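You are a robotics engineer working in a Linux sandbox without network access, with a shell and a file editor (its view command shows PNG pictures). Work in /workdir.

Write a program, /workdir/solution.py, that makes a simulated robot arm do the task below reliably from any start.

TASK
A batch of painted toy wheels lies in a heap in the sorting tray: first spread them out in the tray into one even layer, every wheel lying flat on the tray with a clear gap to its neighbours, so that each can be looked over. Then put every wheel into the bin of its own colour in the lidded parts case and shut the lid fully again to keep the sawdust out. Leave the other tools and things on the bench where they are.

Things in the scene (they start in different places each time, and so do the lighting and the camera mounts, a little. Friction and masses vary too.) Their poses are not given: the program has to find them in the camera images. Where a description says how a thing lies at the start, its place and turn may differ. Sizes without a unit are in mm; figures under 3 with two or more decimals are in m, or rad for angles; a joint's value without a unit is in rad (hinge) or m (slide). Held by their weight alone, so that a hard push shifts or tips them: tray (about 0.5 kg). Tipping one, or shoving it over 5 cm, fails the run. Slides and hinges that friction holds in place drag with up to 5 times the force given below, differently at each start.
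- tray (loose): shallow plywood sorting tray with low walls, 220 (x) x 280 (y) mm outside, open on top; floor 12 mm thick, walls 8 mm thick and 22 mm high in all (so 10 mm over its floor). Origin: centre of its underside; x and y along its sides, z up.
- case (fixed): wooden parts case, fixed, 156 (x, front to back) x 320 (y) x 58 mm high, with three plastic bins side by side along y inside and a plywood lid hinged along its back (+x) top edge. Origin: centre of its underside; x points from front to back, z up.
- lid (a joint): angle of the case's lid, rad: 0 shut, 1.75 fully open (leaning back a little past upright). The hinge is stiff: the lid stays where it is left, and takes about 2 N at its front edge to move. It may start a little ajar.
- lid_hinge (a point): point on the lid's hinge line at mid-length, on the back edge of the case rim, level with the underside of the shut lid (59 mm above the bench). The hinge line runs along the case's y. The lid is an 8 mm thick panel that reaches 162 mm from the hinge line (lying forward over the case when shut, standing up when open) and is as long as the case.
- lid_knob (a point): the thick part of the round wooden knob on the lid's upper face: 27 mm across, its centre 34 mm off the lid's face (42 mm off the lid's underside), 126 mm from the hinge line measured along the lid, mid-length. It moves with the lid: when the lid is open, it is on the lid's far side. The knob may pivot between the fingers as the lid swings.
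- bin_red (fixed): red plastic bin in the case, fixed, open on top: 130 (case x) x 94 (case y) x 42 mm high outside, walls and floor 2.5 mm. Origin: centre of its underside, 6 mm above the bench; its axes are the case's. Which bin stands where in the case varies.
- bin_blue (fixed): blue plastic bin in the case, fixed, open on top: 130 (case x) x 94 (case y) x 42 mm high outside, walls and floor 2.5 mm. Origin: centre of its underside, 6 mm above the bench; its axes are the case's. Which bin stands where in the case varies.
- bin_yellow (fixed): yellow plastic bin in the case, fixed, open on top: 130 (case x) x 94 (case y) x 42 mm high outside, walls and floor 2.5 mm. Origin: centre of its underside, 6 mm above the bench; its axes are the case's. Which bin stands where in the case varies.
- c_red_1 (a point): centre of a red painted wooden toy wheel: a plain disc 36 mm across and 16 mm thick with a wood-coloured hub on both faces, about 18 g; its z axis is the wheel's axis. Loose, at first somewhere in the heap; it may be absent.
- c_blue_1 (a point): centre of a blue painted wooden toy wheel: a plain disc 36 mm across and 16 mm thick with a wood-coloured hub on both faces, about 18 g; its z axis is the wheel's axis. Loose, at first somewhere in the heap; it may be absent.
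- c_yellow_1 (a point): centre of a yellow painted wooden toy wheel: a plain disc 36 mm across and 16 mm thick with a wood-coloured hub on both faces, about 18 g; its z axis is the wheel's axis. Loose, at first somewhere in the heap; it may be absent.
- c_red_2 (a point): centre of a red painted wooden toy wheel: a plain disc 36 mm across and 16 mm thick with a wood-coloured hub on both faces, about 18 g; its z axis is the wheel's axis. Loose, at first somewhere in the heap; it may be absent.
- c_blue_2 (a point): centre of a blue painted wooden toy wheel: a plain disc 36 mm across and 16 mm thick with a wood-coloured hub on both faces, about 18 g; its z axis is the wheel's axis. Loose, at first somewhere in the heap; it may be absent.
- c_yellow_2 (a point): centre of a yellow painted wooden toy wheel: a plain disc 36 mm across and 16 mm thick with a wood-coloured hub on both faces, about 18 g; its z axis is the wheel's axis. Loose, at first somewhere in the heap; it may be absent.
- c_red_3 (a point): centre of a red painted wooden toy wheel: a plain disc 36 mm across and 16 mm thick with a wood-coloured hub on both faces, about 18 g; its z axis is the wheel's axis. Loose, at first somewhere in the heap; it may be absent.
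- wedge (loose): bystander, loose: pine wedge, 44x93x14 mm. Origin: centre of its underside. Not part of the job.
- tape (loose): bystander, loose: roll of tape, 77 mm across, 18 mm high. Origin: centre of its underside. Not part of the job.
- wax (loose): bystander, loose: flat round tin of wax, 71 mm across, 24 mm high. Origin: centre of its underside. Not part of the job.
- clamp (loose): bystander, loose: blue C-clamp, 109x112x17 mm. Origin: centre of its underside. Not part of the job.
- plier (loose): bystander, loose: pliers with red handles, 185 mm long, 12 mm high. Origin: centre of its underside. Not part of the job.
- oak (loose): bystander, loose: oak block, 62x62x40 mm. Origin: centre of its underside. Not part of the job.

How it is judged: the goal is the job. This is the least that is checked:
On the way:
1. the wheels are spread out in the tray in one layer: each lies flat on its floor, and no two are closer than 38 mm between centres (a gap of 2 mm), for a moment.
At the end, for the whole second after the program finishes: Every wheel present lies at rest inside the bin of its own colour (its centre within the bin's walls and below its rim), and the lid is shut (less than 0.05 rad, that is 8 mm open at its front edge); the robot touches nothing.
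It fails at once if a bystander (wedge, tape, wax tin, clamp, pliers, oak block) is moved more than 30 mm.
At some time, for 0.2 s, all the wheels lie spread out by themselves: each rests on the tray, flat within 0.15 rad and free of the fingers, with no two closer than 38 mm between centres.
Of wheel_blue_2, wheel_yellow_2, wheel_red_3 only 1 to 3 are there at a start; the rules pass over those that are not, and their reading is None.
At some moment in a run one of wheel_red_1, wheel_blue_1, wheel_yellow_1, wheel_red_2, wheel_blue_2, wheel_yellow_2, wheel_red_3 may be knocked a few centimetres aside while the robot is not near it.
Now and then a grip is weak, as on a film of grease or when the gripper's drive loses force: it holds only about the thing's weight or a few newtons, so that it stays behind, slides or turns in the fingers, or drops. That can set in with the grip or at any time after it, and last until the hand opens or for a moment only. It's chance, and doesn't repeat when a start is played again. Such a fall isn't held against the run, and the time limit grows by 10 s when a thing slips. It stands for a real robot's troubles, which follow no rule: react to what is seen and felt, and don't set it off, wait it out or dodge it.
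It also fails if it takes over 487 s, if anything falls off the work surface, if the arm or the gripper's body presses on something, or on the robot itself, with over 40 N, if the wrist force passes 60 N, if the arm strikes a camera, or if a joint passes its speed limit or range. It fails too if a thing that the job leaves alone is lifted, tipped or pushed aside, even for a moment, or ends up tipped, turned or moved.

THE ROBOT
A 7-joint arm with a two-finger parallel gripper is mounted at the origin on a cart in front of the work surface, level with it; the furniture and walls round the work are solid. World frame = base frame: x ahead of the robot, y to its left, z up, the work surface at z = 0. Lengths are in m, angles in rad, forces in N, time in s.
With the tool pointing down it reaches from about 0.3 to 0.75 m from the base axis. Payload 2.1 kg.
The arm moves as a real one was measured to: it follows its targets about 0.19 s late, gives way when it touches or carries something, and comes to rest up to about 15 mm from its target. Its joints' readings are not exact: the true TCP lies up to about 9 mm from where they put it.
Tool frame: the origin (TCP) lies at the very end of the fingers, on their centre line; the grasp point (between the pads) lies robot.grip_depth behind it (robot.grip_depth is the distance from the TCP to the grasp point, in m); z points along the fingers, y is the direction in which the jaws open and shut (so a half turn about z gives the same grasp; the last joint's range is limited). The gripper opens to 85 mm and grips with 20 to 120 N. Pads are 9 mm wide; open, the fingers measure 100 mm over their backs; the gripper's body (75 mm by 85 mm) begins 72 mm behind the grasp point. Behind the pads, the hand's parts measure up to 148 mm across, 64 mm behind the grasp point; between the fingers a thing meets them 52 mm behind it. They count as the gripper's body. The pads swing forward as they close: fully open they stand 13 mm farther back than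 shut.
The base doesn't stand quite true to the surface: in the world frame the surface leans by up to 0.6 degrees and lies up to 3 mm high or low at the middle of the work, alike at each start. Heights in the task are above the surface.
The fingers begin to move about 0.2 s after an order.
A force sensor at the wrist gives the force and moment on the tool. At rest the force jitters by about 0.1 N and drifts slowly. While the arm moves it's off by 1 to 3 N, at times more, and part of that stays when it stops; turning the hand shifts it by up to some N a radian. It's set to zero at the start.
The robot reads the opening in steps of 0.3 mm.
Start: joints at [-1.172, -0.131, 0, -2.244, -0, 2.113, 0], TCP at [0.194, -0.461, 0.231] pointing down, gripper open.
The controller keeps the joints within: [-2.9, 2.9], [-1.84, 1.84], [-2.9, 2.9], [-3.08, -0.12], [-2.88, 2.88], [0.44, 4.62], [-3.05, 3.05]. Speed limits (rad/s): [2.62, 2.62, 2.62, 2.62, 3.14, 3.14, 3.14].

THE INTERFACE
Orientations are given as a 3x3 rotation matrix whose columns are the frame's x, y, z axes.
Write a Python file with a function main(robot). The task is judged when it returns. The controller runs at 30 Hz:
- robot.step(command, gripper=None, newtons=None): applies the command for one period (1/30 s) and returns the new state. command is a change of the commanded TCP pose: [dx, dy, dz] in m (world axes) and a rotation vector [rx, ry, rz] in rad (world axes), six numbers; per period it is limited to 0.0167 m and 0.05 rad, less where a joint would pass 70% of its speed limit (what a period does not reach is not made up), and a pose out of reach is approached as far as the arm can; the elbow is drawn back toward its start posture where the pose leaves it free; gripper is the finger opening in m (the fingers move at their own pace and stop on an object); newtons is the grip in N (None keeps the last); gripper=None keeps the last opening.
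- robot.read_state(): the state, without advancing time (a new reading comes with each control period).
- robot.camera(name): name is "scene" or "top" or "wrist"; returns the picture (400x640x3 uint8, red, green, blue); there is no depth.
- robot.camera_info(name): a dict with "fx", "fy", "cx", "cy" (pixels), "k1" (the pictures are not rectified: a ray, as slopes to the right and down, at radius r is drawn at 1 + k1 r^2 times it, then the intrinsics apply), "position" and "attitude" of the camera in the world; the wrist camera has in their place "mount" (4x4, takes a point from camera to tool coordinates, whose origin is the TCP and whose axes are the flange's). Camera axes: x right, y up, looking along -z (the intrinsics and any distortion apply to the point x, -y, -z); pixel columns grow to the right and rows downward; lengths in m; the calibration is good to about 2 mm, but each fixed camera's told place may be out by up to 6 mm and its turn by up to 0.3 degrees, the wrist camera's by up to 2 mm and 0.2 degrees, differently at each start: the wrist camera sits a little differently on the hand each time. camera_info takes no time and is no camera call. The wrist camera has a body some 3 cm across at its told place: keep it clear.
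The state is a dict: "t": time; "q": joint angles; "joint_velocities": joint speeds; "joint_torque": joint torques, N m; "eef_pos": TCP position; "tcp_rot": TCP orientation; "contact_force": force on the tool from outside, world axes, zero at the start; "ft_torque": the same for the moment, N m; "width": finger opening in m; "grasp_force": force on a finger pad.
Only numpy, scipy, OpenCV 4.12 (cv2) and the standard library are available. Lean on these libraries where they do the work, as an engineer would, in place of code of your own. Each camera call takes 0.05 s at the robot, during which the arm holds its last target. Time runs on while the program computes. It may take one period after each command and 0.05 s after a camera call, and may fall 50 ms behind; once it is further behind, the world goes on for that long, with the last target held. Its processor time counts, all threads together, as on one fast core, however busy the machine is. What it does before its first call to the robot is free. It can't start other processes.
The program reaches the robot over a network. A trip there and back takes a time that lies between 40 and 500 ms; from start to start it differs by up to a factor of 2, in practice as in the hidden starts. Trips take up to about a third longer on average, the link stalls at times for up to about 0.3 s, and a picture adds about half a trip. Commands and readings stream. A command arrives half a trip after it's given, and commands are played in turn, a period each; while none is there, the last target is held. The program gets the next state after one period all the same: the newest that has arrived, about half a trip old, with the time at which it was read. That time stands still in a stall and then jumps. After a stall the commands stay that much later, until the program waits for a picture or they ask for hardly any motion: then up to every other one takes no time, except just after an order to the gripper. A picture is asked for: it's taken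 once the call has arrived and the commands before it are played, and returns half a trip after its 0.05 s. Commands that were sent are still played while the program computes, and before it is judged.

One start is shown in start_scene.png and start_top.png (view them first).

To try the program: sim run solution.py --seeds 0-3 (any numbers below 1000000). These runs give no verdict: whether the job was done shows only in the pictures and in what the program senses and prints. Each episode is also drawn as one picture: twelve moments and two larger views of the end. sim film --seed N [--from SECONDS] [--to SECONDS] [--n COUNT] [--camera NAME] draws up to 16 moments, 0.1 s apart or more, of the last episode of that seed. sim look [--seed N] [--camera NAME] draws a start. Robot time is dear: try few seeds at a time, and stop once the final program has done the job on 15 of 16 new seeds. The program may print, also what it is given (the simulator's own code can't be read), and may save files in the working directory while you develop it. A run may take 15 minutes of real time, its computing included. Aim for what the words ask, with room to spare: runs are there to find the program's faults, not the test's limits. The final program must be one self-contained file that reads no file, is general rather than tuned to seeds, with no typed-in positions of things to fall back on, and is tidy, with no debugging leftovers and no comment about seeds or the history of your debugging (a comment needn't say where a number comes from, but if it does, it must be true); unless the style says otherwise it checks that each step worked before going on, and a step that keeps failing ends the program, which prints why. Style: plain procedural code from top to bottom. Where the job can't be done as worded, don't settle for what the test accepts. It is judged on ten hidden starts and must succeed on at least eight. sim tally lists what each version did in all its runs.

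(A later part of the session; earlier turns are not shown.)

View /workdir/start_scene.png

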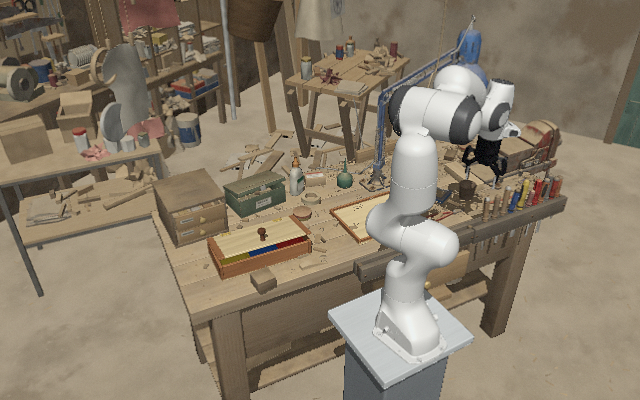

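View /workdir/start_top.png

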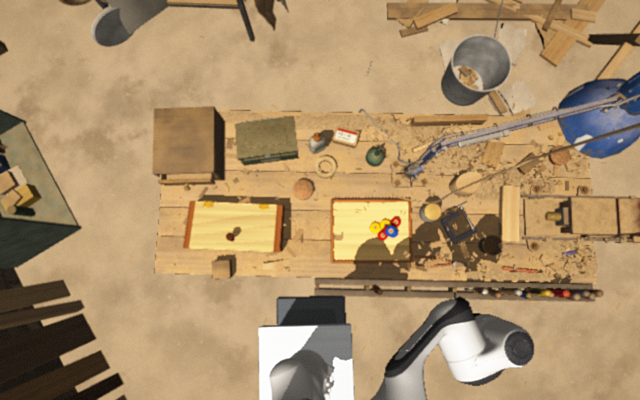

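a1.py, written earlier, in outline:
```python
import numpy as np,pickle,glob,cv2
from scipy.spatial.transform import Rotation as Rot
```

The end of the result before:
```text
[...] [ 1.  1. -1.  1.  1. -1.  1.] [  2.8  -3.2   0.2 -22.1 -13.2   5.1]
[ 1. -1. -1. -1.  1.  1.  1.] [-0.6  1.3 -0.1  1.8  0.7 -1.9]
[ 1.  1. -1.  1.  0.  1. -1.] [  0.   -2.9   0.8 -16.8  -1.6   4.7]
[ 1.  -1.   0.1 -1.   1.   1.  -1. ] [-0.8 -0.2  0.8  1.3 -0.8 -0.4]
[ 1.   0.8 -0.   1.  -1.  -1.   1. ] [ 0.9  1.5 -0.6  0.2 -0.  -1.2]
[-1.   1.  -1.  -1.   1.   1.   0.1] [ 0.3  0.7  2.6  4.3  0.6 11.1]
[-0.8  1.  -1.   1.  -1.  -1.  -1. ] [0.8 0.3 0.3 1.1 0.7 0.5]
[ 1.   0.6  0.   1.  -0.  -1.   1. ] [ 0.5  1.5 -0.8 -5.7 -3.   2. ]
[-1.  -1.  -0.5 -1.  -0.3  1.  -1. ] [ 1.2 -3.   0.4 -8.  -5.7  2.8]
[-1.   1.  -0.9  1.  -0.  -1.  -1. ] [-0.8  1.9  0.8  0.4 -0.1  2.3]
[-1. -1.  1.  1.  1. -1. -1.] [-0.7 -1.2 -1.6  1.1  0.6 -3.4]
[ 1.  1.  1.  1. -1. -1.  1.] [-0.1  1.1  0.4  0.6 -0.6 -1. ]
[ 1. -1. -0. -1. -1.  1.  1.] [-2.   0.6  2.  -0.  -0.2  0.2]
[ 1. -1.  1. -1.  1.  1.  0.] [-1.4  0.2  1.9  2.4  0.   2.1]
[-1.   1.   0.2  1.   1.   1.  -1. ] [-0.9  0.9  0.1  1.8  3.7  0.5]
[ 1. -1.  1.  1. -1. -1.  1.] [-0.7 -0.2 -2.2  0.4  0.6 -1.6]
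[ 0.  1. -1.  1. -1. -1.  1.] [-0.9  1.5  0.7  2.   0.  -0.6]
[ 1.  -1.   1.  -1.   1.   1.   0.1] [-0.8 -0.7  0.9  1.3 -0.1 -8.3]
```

```bash
cd /workdir; python3 -c "
import cv2,numpy as np,pickle,glob
o=[]
def F(im,k=700):
    g=cv2.GaussianBlur(im.astype(np.float32),(0,0),0.8)
    return np.clip((g[...,0]-g[...,1])/(g[...,1]+g[...,0]+4)*k+30,0,255)[...,None].repeat(3,2).astype(np.uint8)
for k,f in enumerate(sorted(glob.glob('d/e2*'))):
    inf,top,pics,log=pickle.load(open(f,'rb'))
    o.append(np.hstack([F(cv2.resize(top[140:300,150:406],(640,400))),F(pics[0][0]),F(pics[6][0])]))
    im=pics[2][0].reshape(-1,3)
cv2.imwrite('m.png',np.vstack(o)[...,::-1])
o=[]
for k,f in enumerate(sorted(glob.glob('d/e2*'))):
    inf,top,pics,log=pickle.load(open(f,'rb'))
    o.append(cv2.resize(cv2.convertScaleAbs(pics[6][0][150:400],alpha=1.6),None,fx=2.5,fy=2.5,interpolation=cv2.INTER_CUBIC))
cv2.imwrite('m1.png',np.vstack([o[0],o[2]])[...,::-1])
"; sim film --seed 1 --from 60 --to 90 --n 4 --camera scene
```

View /workdir/m.png

View /workdir/m1.png

View /workdir/pics/film_5_1.png

```text
picture: /workdir/pics/part_0_1.png
```

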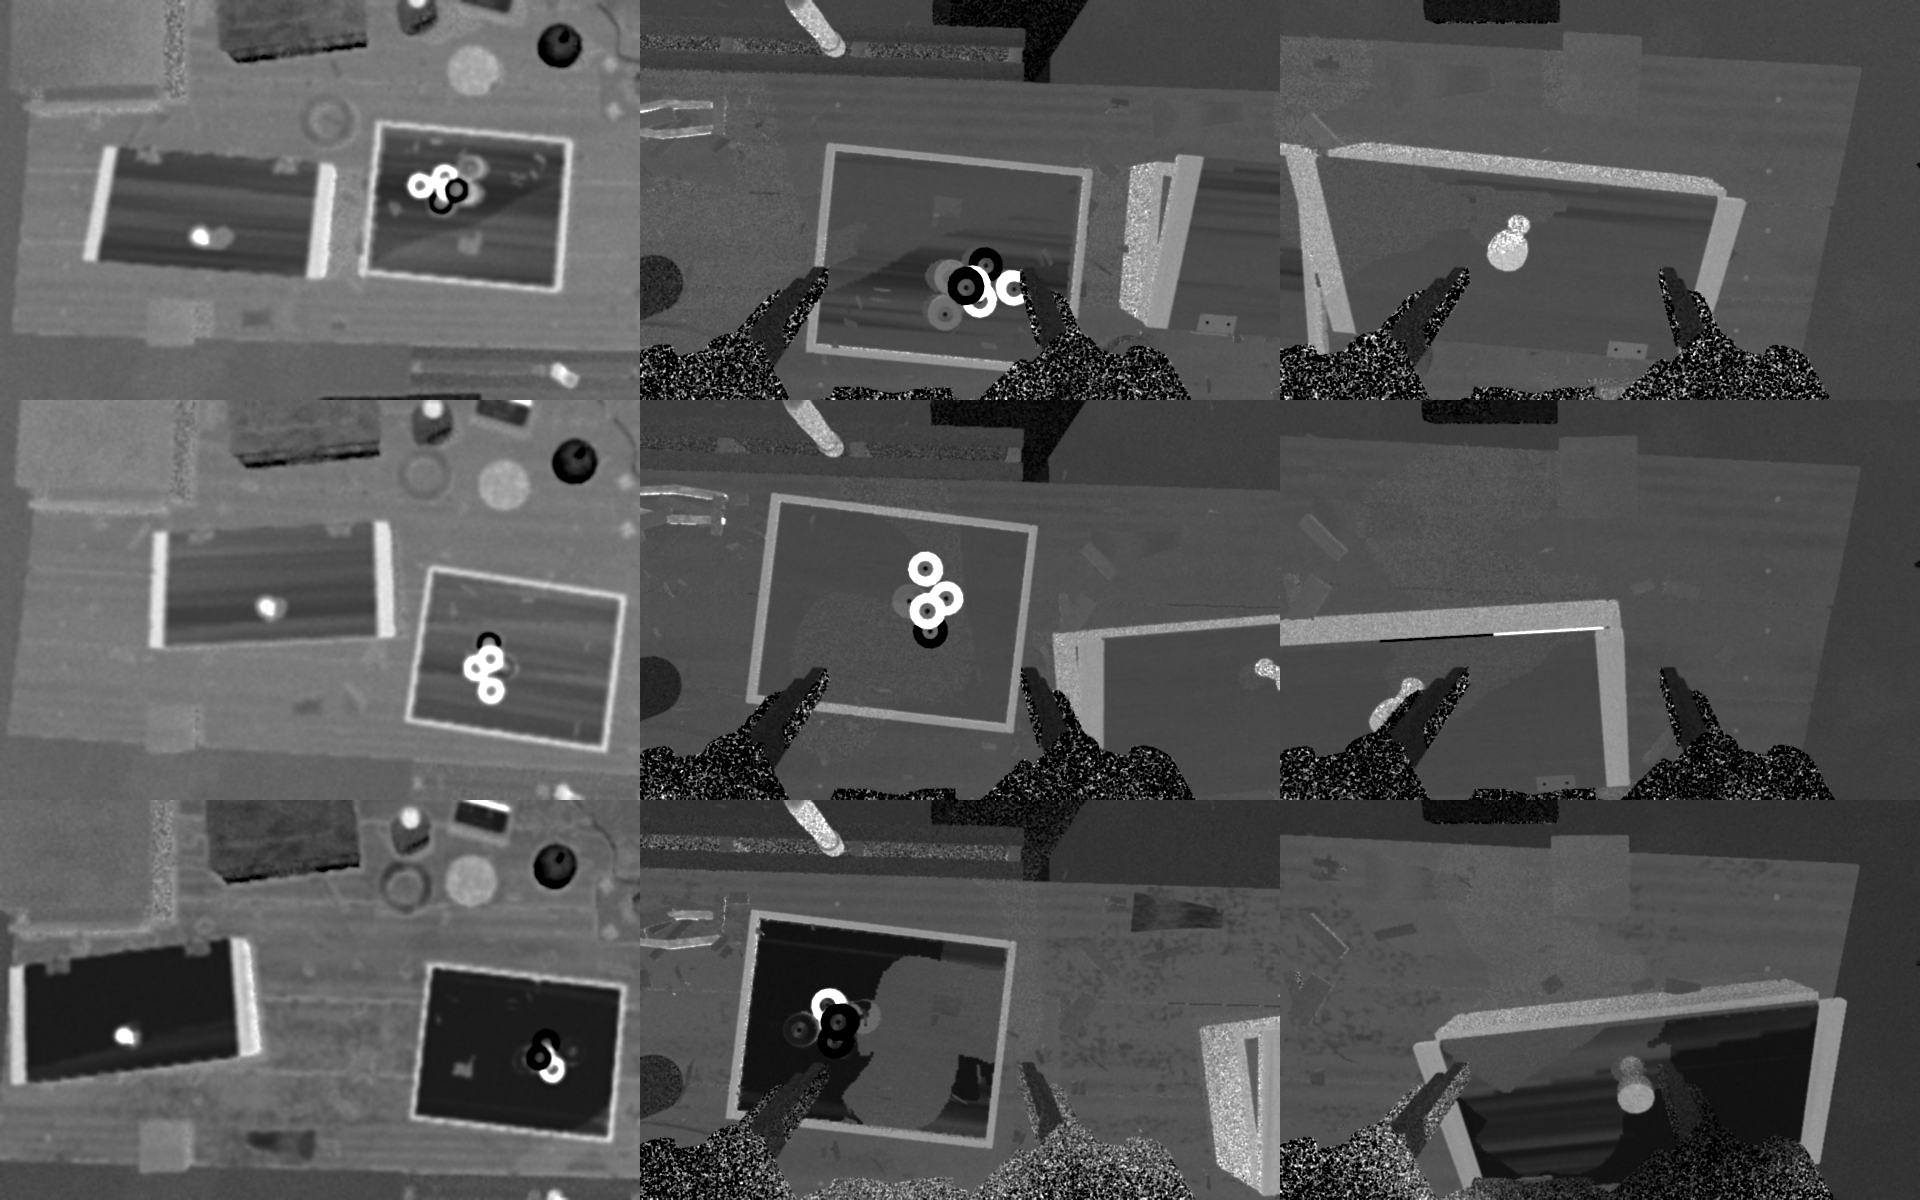

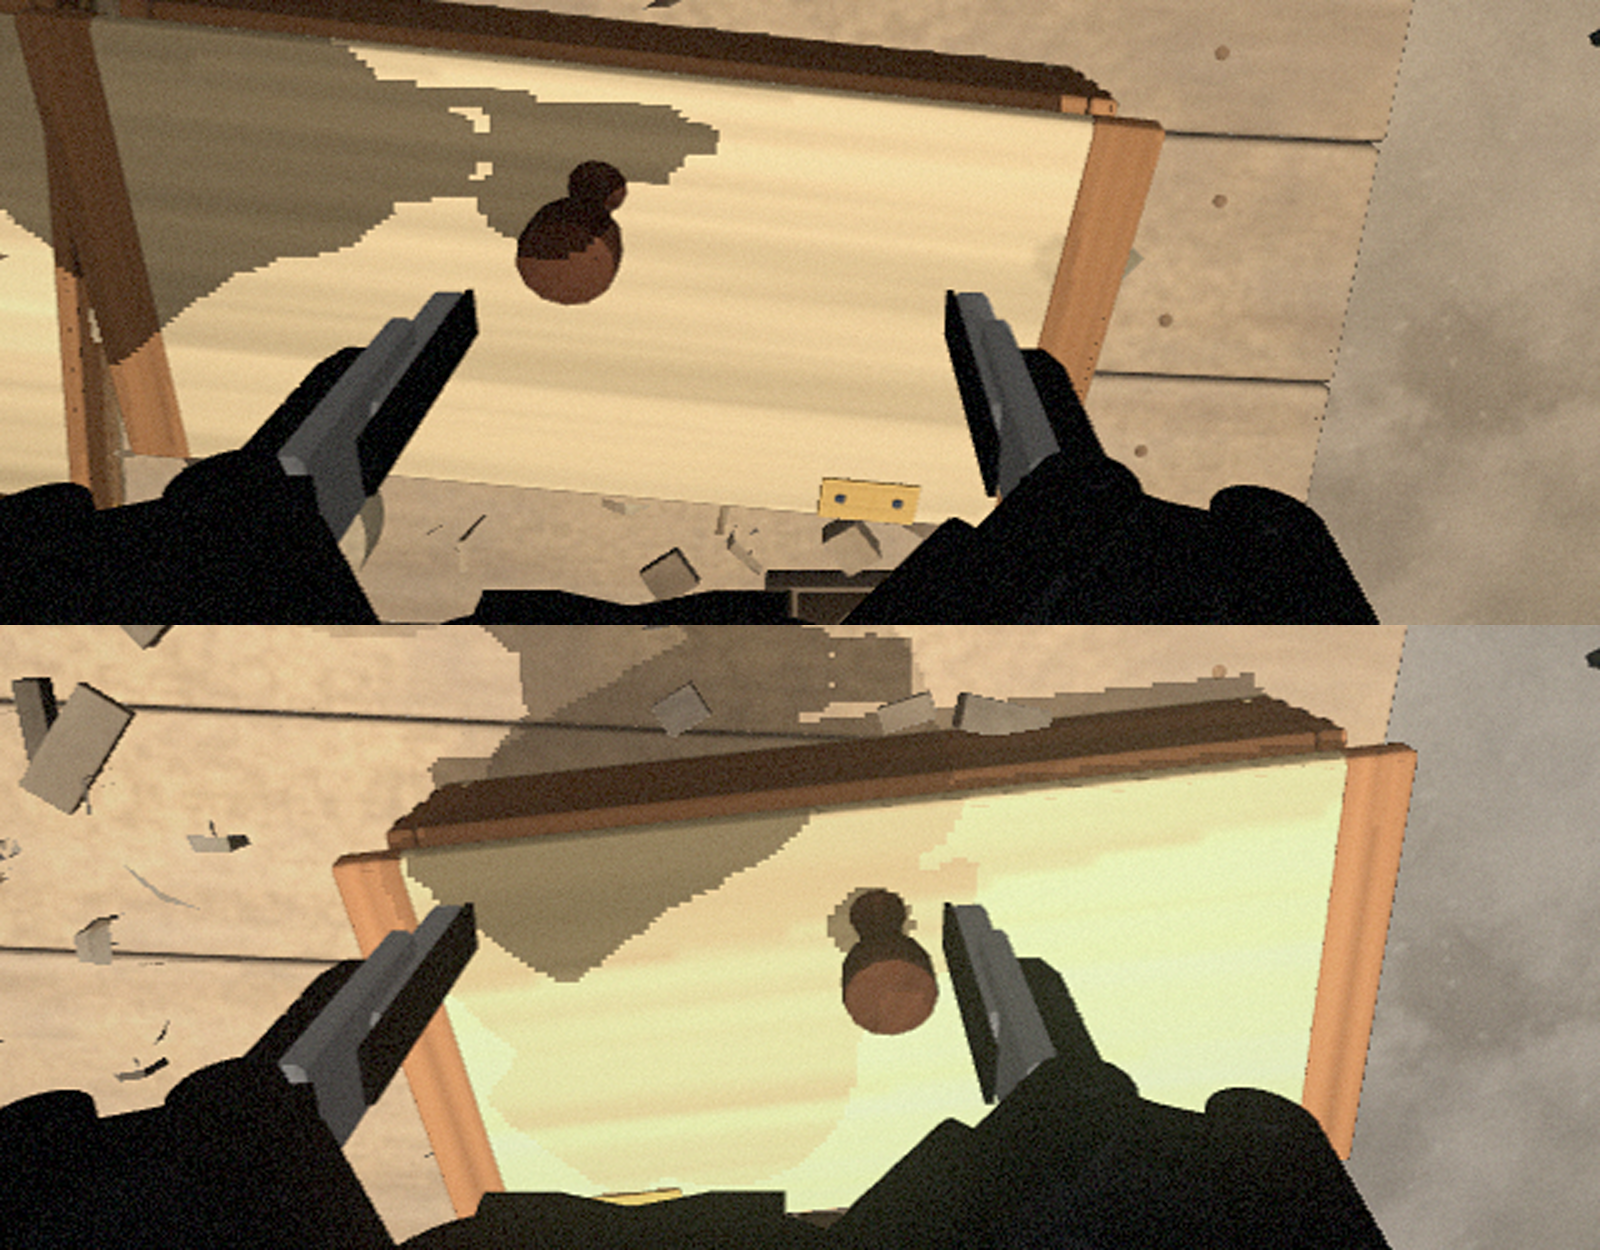

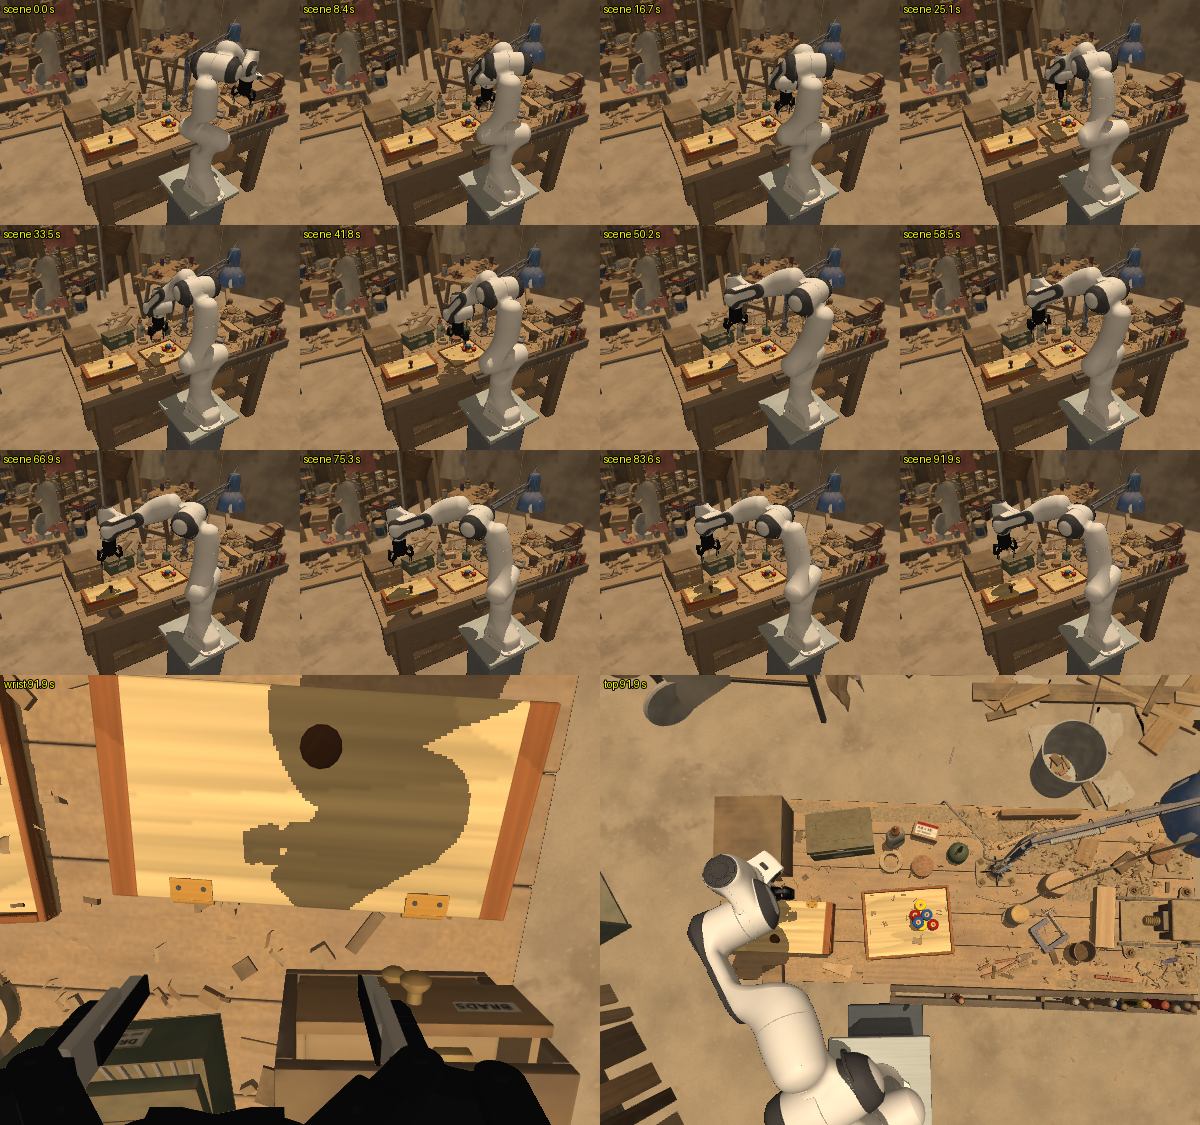

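```bash
cd /workdir; cat > a3.py <<'E'
from a1 import *
from scipy.optimize import least_squares
log,rest=pickle.load(open('d/e3.pkl','rb'))
q0=np.array([-1.172,-0.131,0,-2.244,0,2.113,0])
for i in rest[3:12:2]:
    print([round(np.linalg.norm(log[j][2]['eef_pos']-log[i][2]['eef_pos'])*1000,1) for j in range(i-27,i+1,2)])
    print([round(np.abs(log[j][2]['joint_velocities']).max(),3) for j in range(i-27,i+1,2)])
for a,i in zip(rest[:-1],rest[1:]):
    s=log[i][2];T,Z,O=fk(s['q']);J=np.vstack([np.cross(Z,s['eef_pos']-O).T,Z.T]);n=np.linalg.svd(J)[2][-1];n*=np.sign(n[0])
    print(s['q'], '%.3f  move %.4f rest %.4f'%(n@(q0-s['q']), n@(s['q']-log[a][2]['q']), n@(s['q']-log[i-6][2]['q'])))
E
python3 a3.py | sed 's/np.float64//g'
```

```text
[(36.7), (35.8), (33.7), (29.3), (22.9), (15.9), (9.5), (4.7), (1.8), (0.6), (0.2), (0.1), (0.1), (0.0)]
[(0.027), (0.031), (0.074), (0.142), (0.171), (0.178), (0.159), (0.114), (0.067), (0.035), (0.016), (0.008), (0.006), (0.003)]
[(60.7), (59.2), (54.2), (48.4), (40.8), (29.1), (18.6), (9.7), (4.3), (1.7), (1.2), (0.7), (0.3), (0.1)]
[(0.032), (0.075), (0.131), (0.264), (0.35), (0.384), (0.346), (0.253), (0.158), (0.073), (0.021), (0.013), (0.009), (0.006)]
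[(56.3), (55.5), (51.9), (47.2), (39.6), (30.4), (21.0), (12.9), (7.4), (4.5), (3.5), (2.7), (1.4), (0.3)]
[(0.014), (0.048), (0.135), (0.222), (0.312), (0.371), (0.383), (0.34), (0.257), (0.15), (0.079), (0.047), (0.025), (0.015)]
[(40.1), (39.6), (38.4), (35.8), (31.1), (24.8), (18.7), (11.5), (7.3), (3.8), (2.2), (1.3), (0.8), (0.2)]
[(0.025), (0.058), (0.147), (0.316), (0.408), (0.415), (0.368), (0.299), (0.243), (0.158), (0.085), (0.033), (0.015), (0.009)]
[(20.1), (19.7), (18.7), (17.0), (14.8), (12.1), (7.6), (4.7), (1.9), (0.7), (0.4), (0.2), (0.1), (0.0)]
[(0.031), (0.056), (0.081), (0.101), (0.141), (0.175), (0.168), (0.131), (0.07), (0.032), (0.018), (0.011), (0.01), (0.013)]
[-0.5756  0.0039  0.113  -2.463   0.0141  2.456  -0.4514] -0.343  move 0.1814 rest 0.0095
[-0.5221 -0.0171  0.0794 -2.3904  0.0594  2.2908 -0.4016] -0.398  move 0.0613 rest 0.0075
[-0.5083 -0.0171  0.0329 -2.3667  0.0162  2.3362 -0.4655] -0.440  move 0.0426 rest -0.0000
[-0.4758 -0.0247  0.0408 -2.5092 -0.1084  2.4659 -0.3838] -0.457  move 0.0222 rest 0.0000
[-0.4739 -0.1079  0.0222 -2.4308 -0.0214  2.3345 -0.4266] -0.443  move 0.0020 rest 0.0009
[-0.4727  0.0103  0.0099 -2.4328  0.0335  2.4068 -0.441 ] -0.491  move 0.0102 rest 0.0000
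[-0.4338 -0.145   0.0313 -2.4801  0.0283  2.34   -0.4286] -0.444  move 0.0136 rest 0.0001
[-0.452  -0.0591 -0.0466 -2.477   0.1166  2.4144 -0.6003] -0.507  move 0.0289 rest -0.0001
[-0.4519 -0.187   0.0214 -2.5539  0.0284  2.3723 -0.4584] -0.411  move -0.0115 rest 0.0003
[-0.3291  0.1853  0.078  -2.1501 -0.003   2.3485 -1.2277] -0.673  move 0.1319 rest 0.0007
[-0.3178  0.222   0.0643 -2.1595  0.0004  2.4031 -1.2791] -0.728  move 0.0254 rest 0.0028
[-0.2259  0.1793  0.0546 -2.181   0.0026  2.3681 -1.1842] -0.756  move 0.0587 rest 0.0012
[-0.205   0.181   0.0476 -2.1397 -0.0187  2.3138 -1.2228] -0.770  move 0.0200 rest 0.0037
[-0.2076  0.2407  0.0002 -2.0163 -0.0143  2.2705 -1.216 ] -0.820  move 0.0311 rest -0.0002
[-0.2364  0.1519  0.0103 -2.1627  0.1206  2.3473 -1.3452] -0.792  move 0.0049 rest -0.0013
[-0.1734  0.2935  0.0171 -2.0639  0.0187  2.3528 -1.1781] -0.868  move -0.0231 rest 0.0008
[-0.2011  0.1193  0.0077 -2.1623  0.0629  2.2779 -1.1776] -0.767  move -0.0075 rest 0.0001
[-0.1762  0.251   0.0102 -2.081   0.0186  2.3239 -1.1776] -0.850  move 0.0042 rest -0.0001
[-0.0776 -0.198   0.0354 -2.59    0.0186  2.3727  0.9322] -0.853  move 0.3559 rest 0.0003
[-0.0776 -0.0866  0.0511 -2.4033 -0.0814  2.2579  1.1056] -0.806  move 0.0081 rest 0.0003
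[-0.0776 -0.1829 -0.001  -2.5086 -0.0254  2.3067  0.9505] -0.882  move 0.0065 rest -0.0004
[-0.0776 -0.0088 -0.001  -2.4604 -0.047   2.4283  0.9498] -0.781  move 0.0002 rest 0.0000
[-0.0714 -0.0248  0.0083 -2.4601 -0.0204  2.4283  0.9498] -0.790  move -0.0029 rest -0.0000
[-0.0792 -0.0164 -0.0072 -2.3814  0.0037  2.3083  0.963 ] -0.789  move 0.0051 rest 0.0000
[-0.0456 -0.0603  0.0294 -2.5466  0.0037  2.4679  0.9708] -0.818  move -0.0019 rest -0.0000
[-0.0663 -0.1533 -0.0413 -2.6579  0.0267  2.5262  0.8402] -0.887  move 0.0145 rest -0.0002
[-0.0803 -0.0947 -0.0314 -2.4376  0.0197  2.3554  0.8666] -0.847  move -0.0148 rest -0.0018
[ 0.1792 -0.2604  0.0931 -2.3033  0.0152  2.053   0.2793] -0.931  move 0.0073 rest 0.0013
[ 0.1864 -0.232  -0.0214 -2.3397  0.0801  2.1477  0.1981] -0.983  move 0.0594 rest -0.0001
[ 0.2087 -0.2103  0.0304 -2.2653  0.0263  2.0698  0.2184] -0.982  move -0.0081 rest 0.0002
[ 0.1861 -0.16   -0.029  -2.2751  0.0255  2.0693  0.2188] -1.002  move 0.0247 rest 0.0000
[ 0.2273 -0.2552  0.0421 -2.3219  0.0255  2.0693  0.2469] -0.990  move -0.0146 rest -0.0000
[ 0.2048 -0.37   -0.0386 -2.3825 -0.0019  2.0946  0.1348] -1.007  move 0.0197 rest -0.0003
[ 0.2048 -0.1763  0.0057 -2.2816 -0.0019  2.1008  0.1983] -0.994  move -0.0233 rest 0.0001
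[ 0.2211 -0.252   0.0441 -2.2567 -0.0585  1.9936  0.2305] -1.007  move 0.0015 rest 0.0002
[ 0.2211 -0.2822 -0.0057 -2.4235 -0.0233  2.1228  0.2323] -1.015  move 0.0251 rest -0.0002
[ 0.403   0.1418  0.1161 -1.8868 -0.0028  2.04    0.5098] -0.948  move 0.0125 rest 0.0071
[ 0.4398  0.0058  0.0704 -2.0601  0.01    2.0632  0.556 ] -1.087  move 0.0582 rest 0.0061
[ 0.4659  0.1082  0.0483 -1.9594  0.01    2.0682  0.53  ] -1.065  move 0.0351 rest 0.0035
[ 0.5022  0.0859  0.0446 -2.0759  0.0396  2.1756  0.4391] -1.115  move 0.0348 rest 0.0002
[ 0.5508  0.086   0.0445 -1.9747  0.0157  2.0733  0.5778] -1.138  move 0.0254 rest -0.0001
[ 0.5408  0.1722  0.0114 -1.9877  0.0304  2.2006  0.5779] -1.102  move 0.0183 rest 0.0001
[ 0.5392  0.2072  0.0012 -1.8636  0.0144  2.0831  0.5526] -1.083  move 0.0066 rest -0.0000
[ 0.545   0.2084  0.0012 -1.7971  0.0143  1.9489  0.5856] -1.082  move 0.0006 rest -0.0001
[ 0.5419  0.112   0.0003 -1.9759  0.0137  2.0712  0.555 ] -1.150  move 0.0002 rest 0.0001
[ 0.4586  0.322  -0.0378 -1.703   0.0137  2.036   0.4349] -0.994  move -0.0044 rest 0.0000
[ 0.3747  0.2651 -0.0237 -1.6623  0.0825  1.9657  0.2831] -0.997  move -0.0294 rest -0.0046
[ 0.3929  0.2958 -0.0094 -1.6279  0.0222  1.9344  0.3659] -0.953  move -0.0239 rest -0.0003
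[ 0.4054  0.2907 -0.0095 -1.7    -0.0621  1.9456  0.4259] -0.941  move -0.0187 rest -0.0001
[ 0.4131  0.2865  0.0023 -1.7527 -0.0191  2.0238  0.4259] -0.953  move 0.0065 rest 0.0001
[ 0.3798  0.3301  0.0027 -1.7004  0.0258  2.0274  0.3199] -0.930  move 0.0075 rest -0.0000
[ 0.4203  0.2652  0.0099 -1.6486  0.0163  1.9246  0.4133] -0.966  move 0.0072 rest -0.0003
[ 0.4203  0.3424 -0.0133 -1.5891 -0.0264  1.8699  0.449 ] -0.918  move 0.0005 rest -0.0002
[ 0.4397  0.2477  0.0112 -1.7355 -0.0196  1.9677  0.4492] -0.983  move -0.0032 rest 0.0001
```

```bash
cd /workdir; for s in $(seq 6 25); do sim look --seed $s --camera top; sim look --seed $s --camera wrist; done >/dev/null; python3 -c "
import cv2,numpy as np
T=[cv2.imread(f'pics/look_{i}.png') for i in range(8,48,2)];W=[cv2.imread(f'pics/look_{i}.png') for i in range(9,48,2)]
c=[cv2.resize(i[120:300,150:450],None,fx=1.6,fy=1.6,interpolation=cv2.INTER_CUBIC) for i in T]
cv2.imwrite('m.png',np.vstack([np.hstack(c[i:i+4]) for i in range(0,20,4)]))
c=[cv2.resize(i,None,fx=.6,fy=.6) for i in W]
cv2.imwrite('m1.png',np.vstack([np.hstack(c[i:i+4]) for i in range(0,20,4)]))
for w in W:
    b,g,r=np.median(w[130:220,520:600].reshape(-1,3),0); 
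    d=w[240:300].max(2)<28; L=np.nonzero(d[:,150:230]);R=np.nonzero(d[:,360:420])
    print(r,g,b,round((r-g)/(r+g),3),round((g-b)/(g+b),3),L[0].min()+240,L[1].max()+150,R[0].min()+240,R[1].min()+360)
"
```

View /workdir/m.png

View /workdir/m1.png

```text
135.0 117.0 93.0 0.071 0.114 265 188 240 380
132.0 113.0 89.0 0.078 0.119 264 187 264 377
155.0 128.0 99.0 0.095 0.128 265 186 247 377
136.0 116.0 92.0 0.079 0.115 264 190 268 380
123.0 103.0 78.0 0.088 0.138 265 186 243 375
130.0 109.0 87.0 0.088 0.112 266 190 244 369
147.0 128.0 103.0 0.069 0.108 263 186 243 375
133.0 115.0 92.0 0.073 0.111 264 190 265 381
127.0 107.0 84.0 0.085 0.12 265 189 280 379
142.0 122.0 96.0 0.076 0.119 264 183 265 375
140.0 119.0 94.0 0.081 0.117 266 187 291 415
137.0 114.0 87.0 0.092 0.134 262 186 262 378
155.0 129.0 98.0 0.092 0.137 267 188 242 379
Traceback (most recent call last):
  File "<string>", line 11, in <module>
    print(r,g,b,round((r-g)/(r+g),3),round((g-b)/(g+b),3),L[0].min()+240,L[1].max()+150,R[0].min()+240,R[1].min()+360)
                                                          ~~~~~~~~^^
ValueError: zero-size array to reduction operation minimum which has no identity
```

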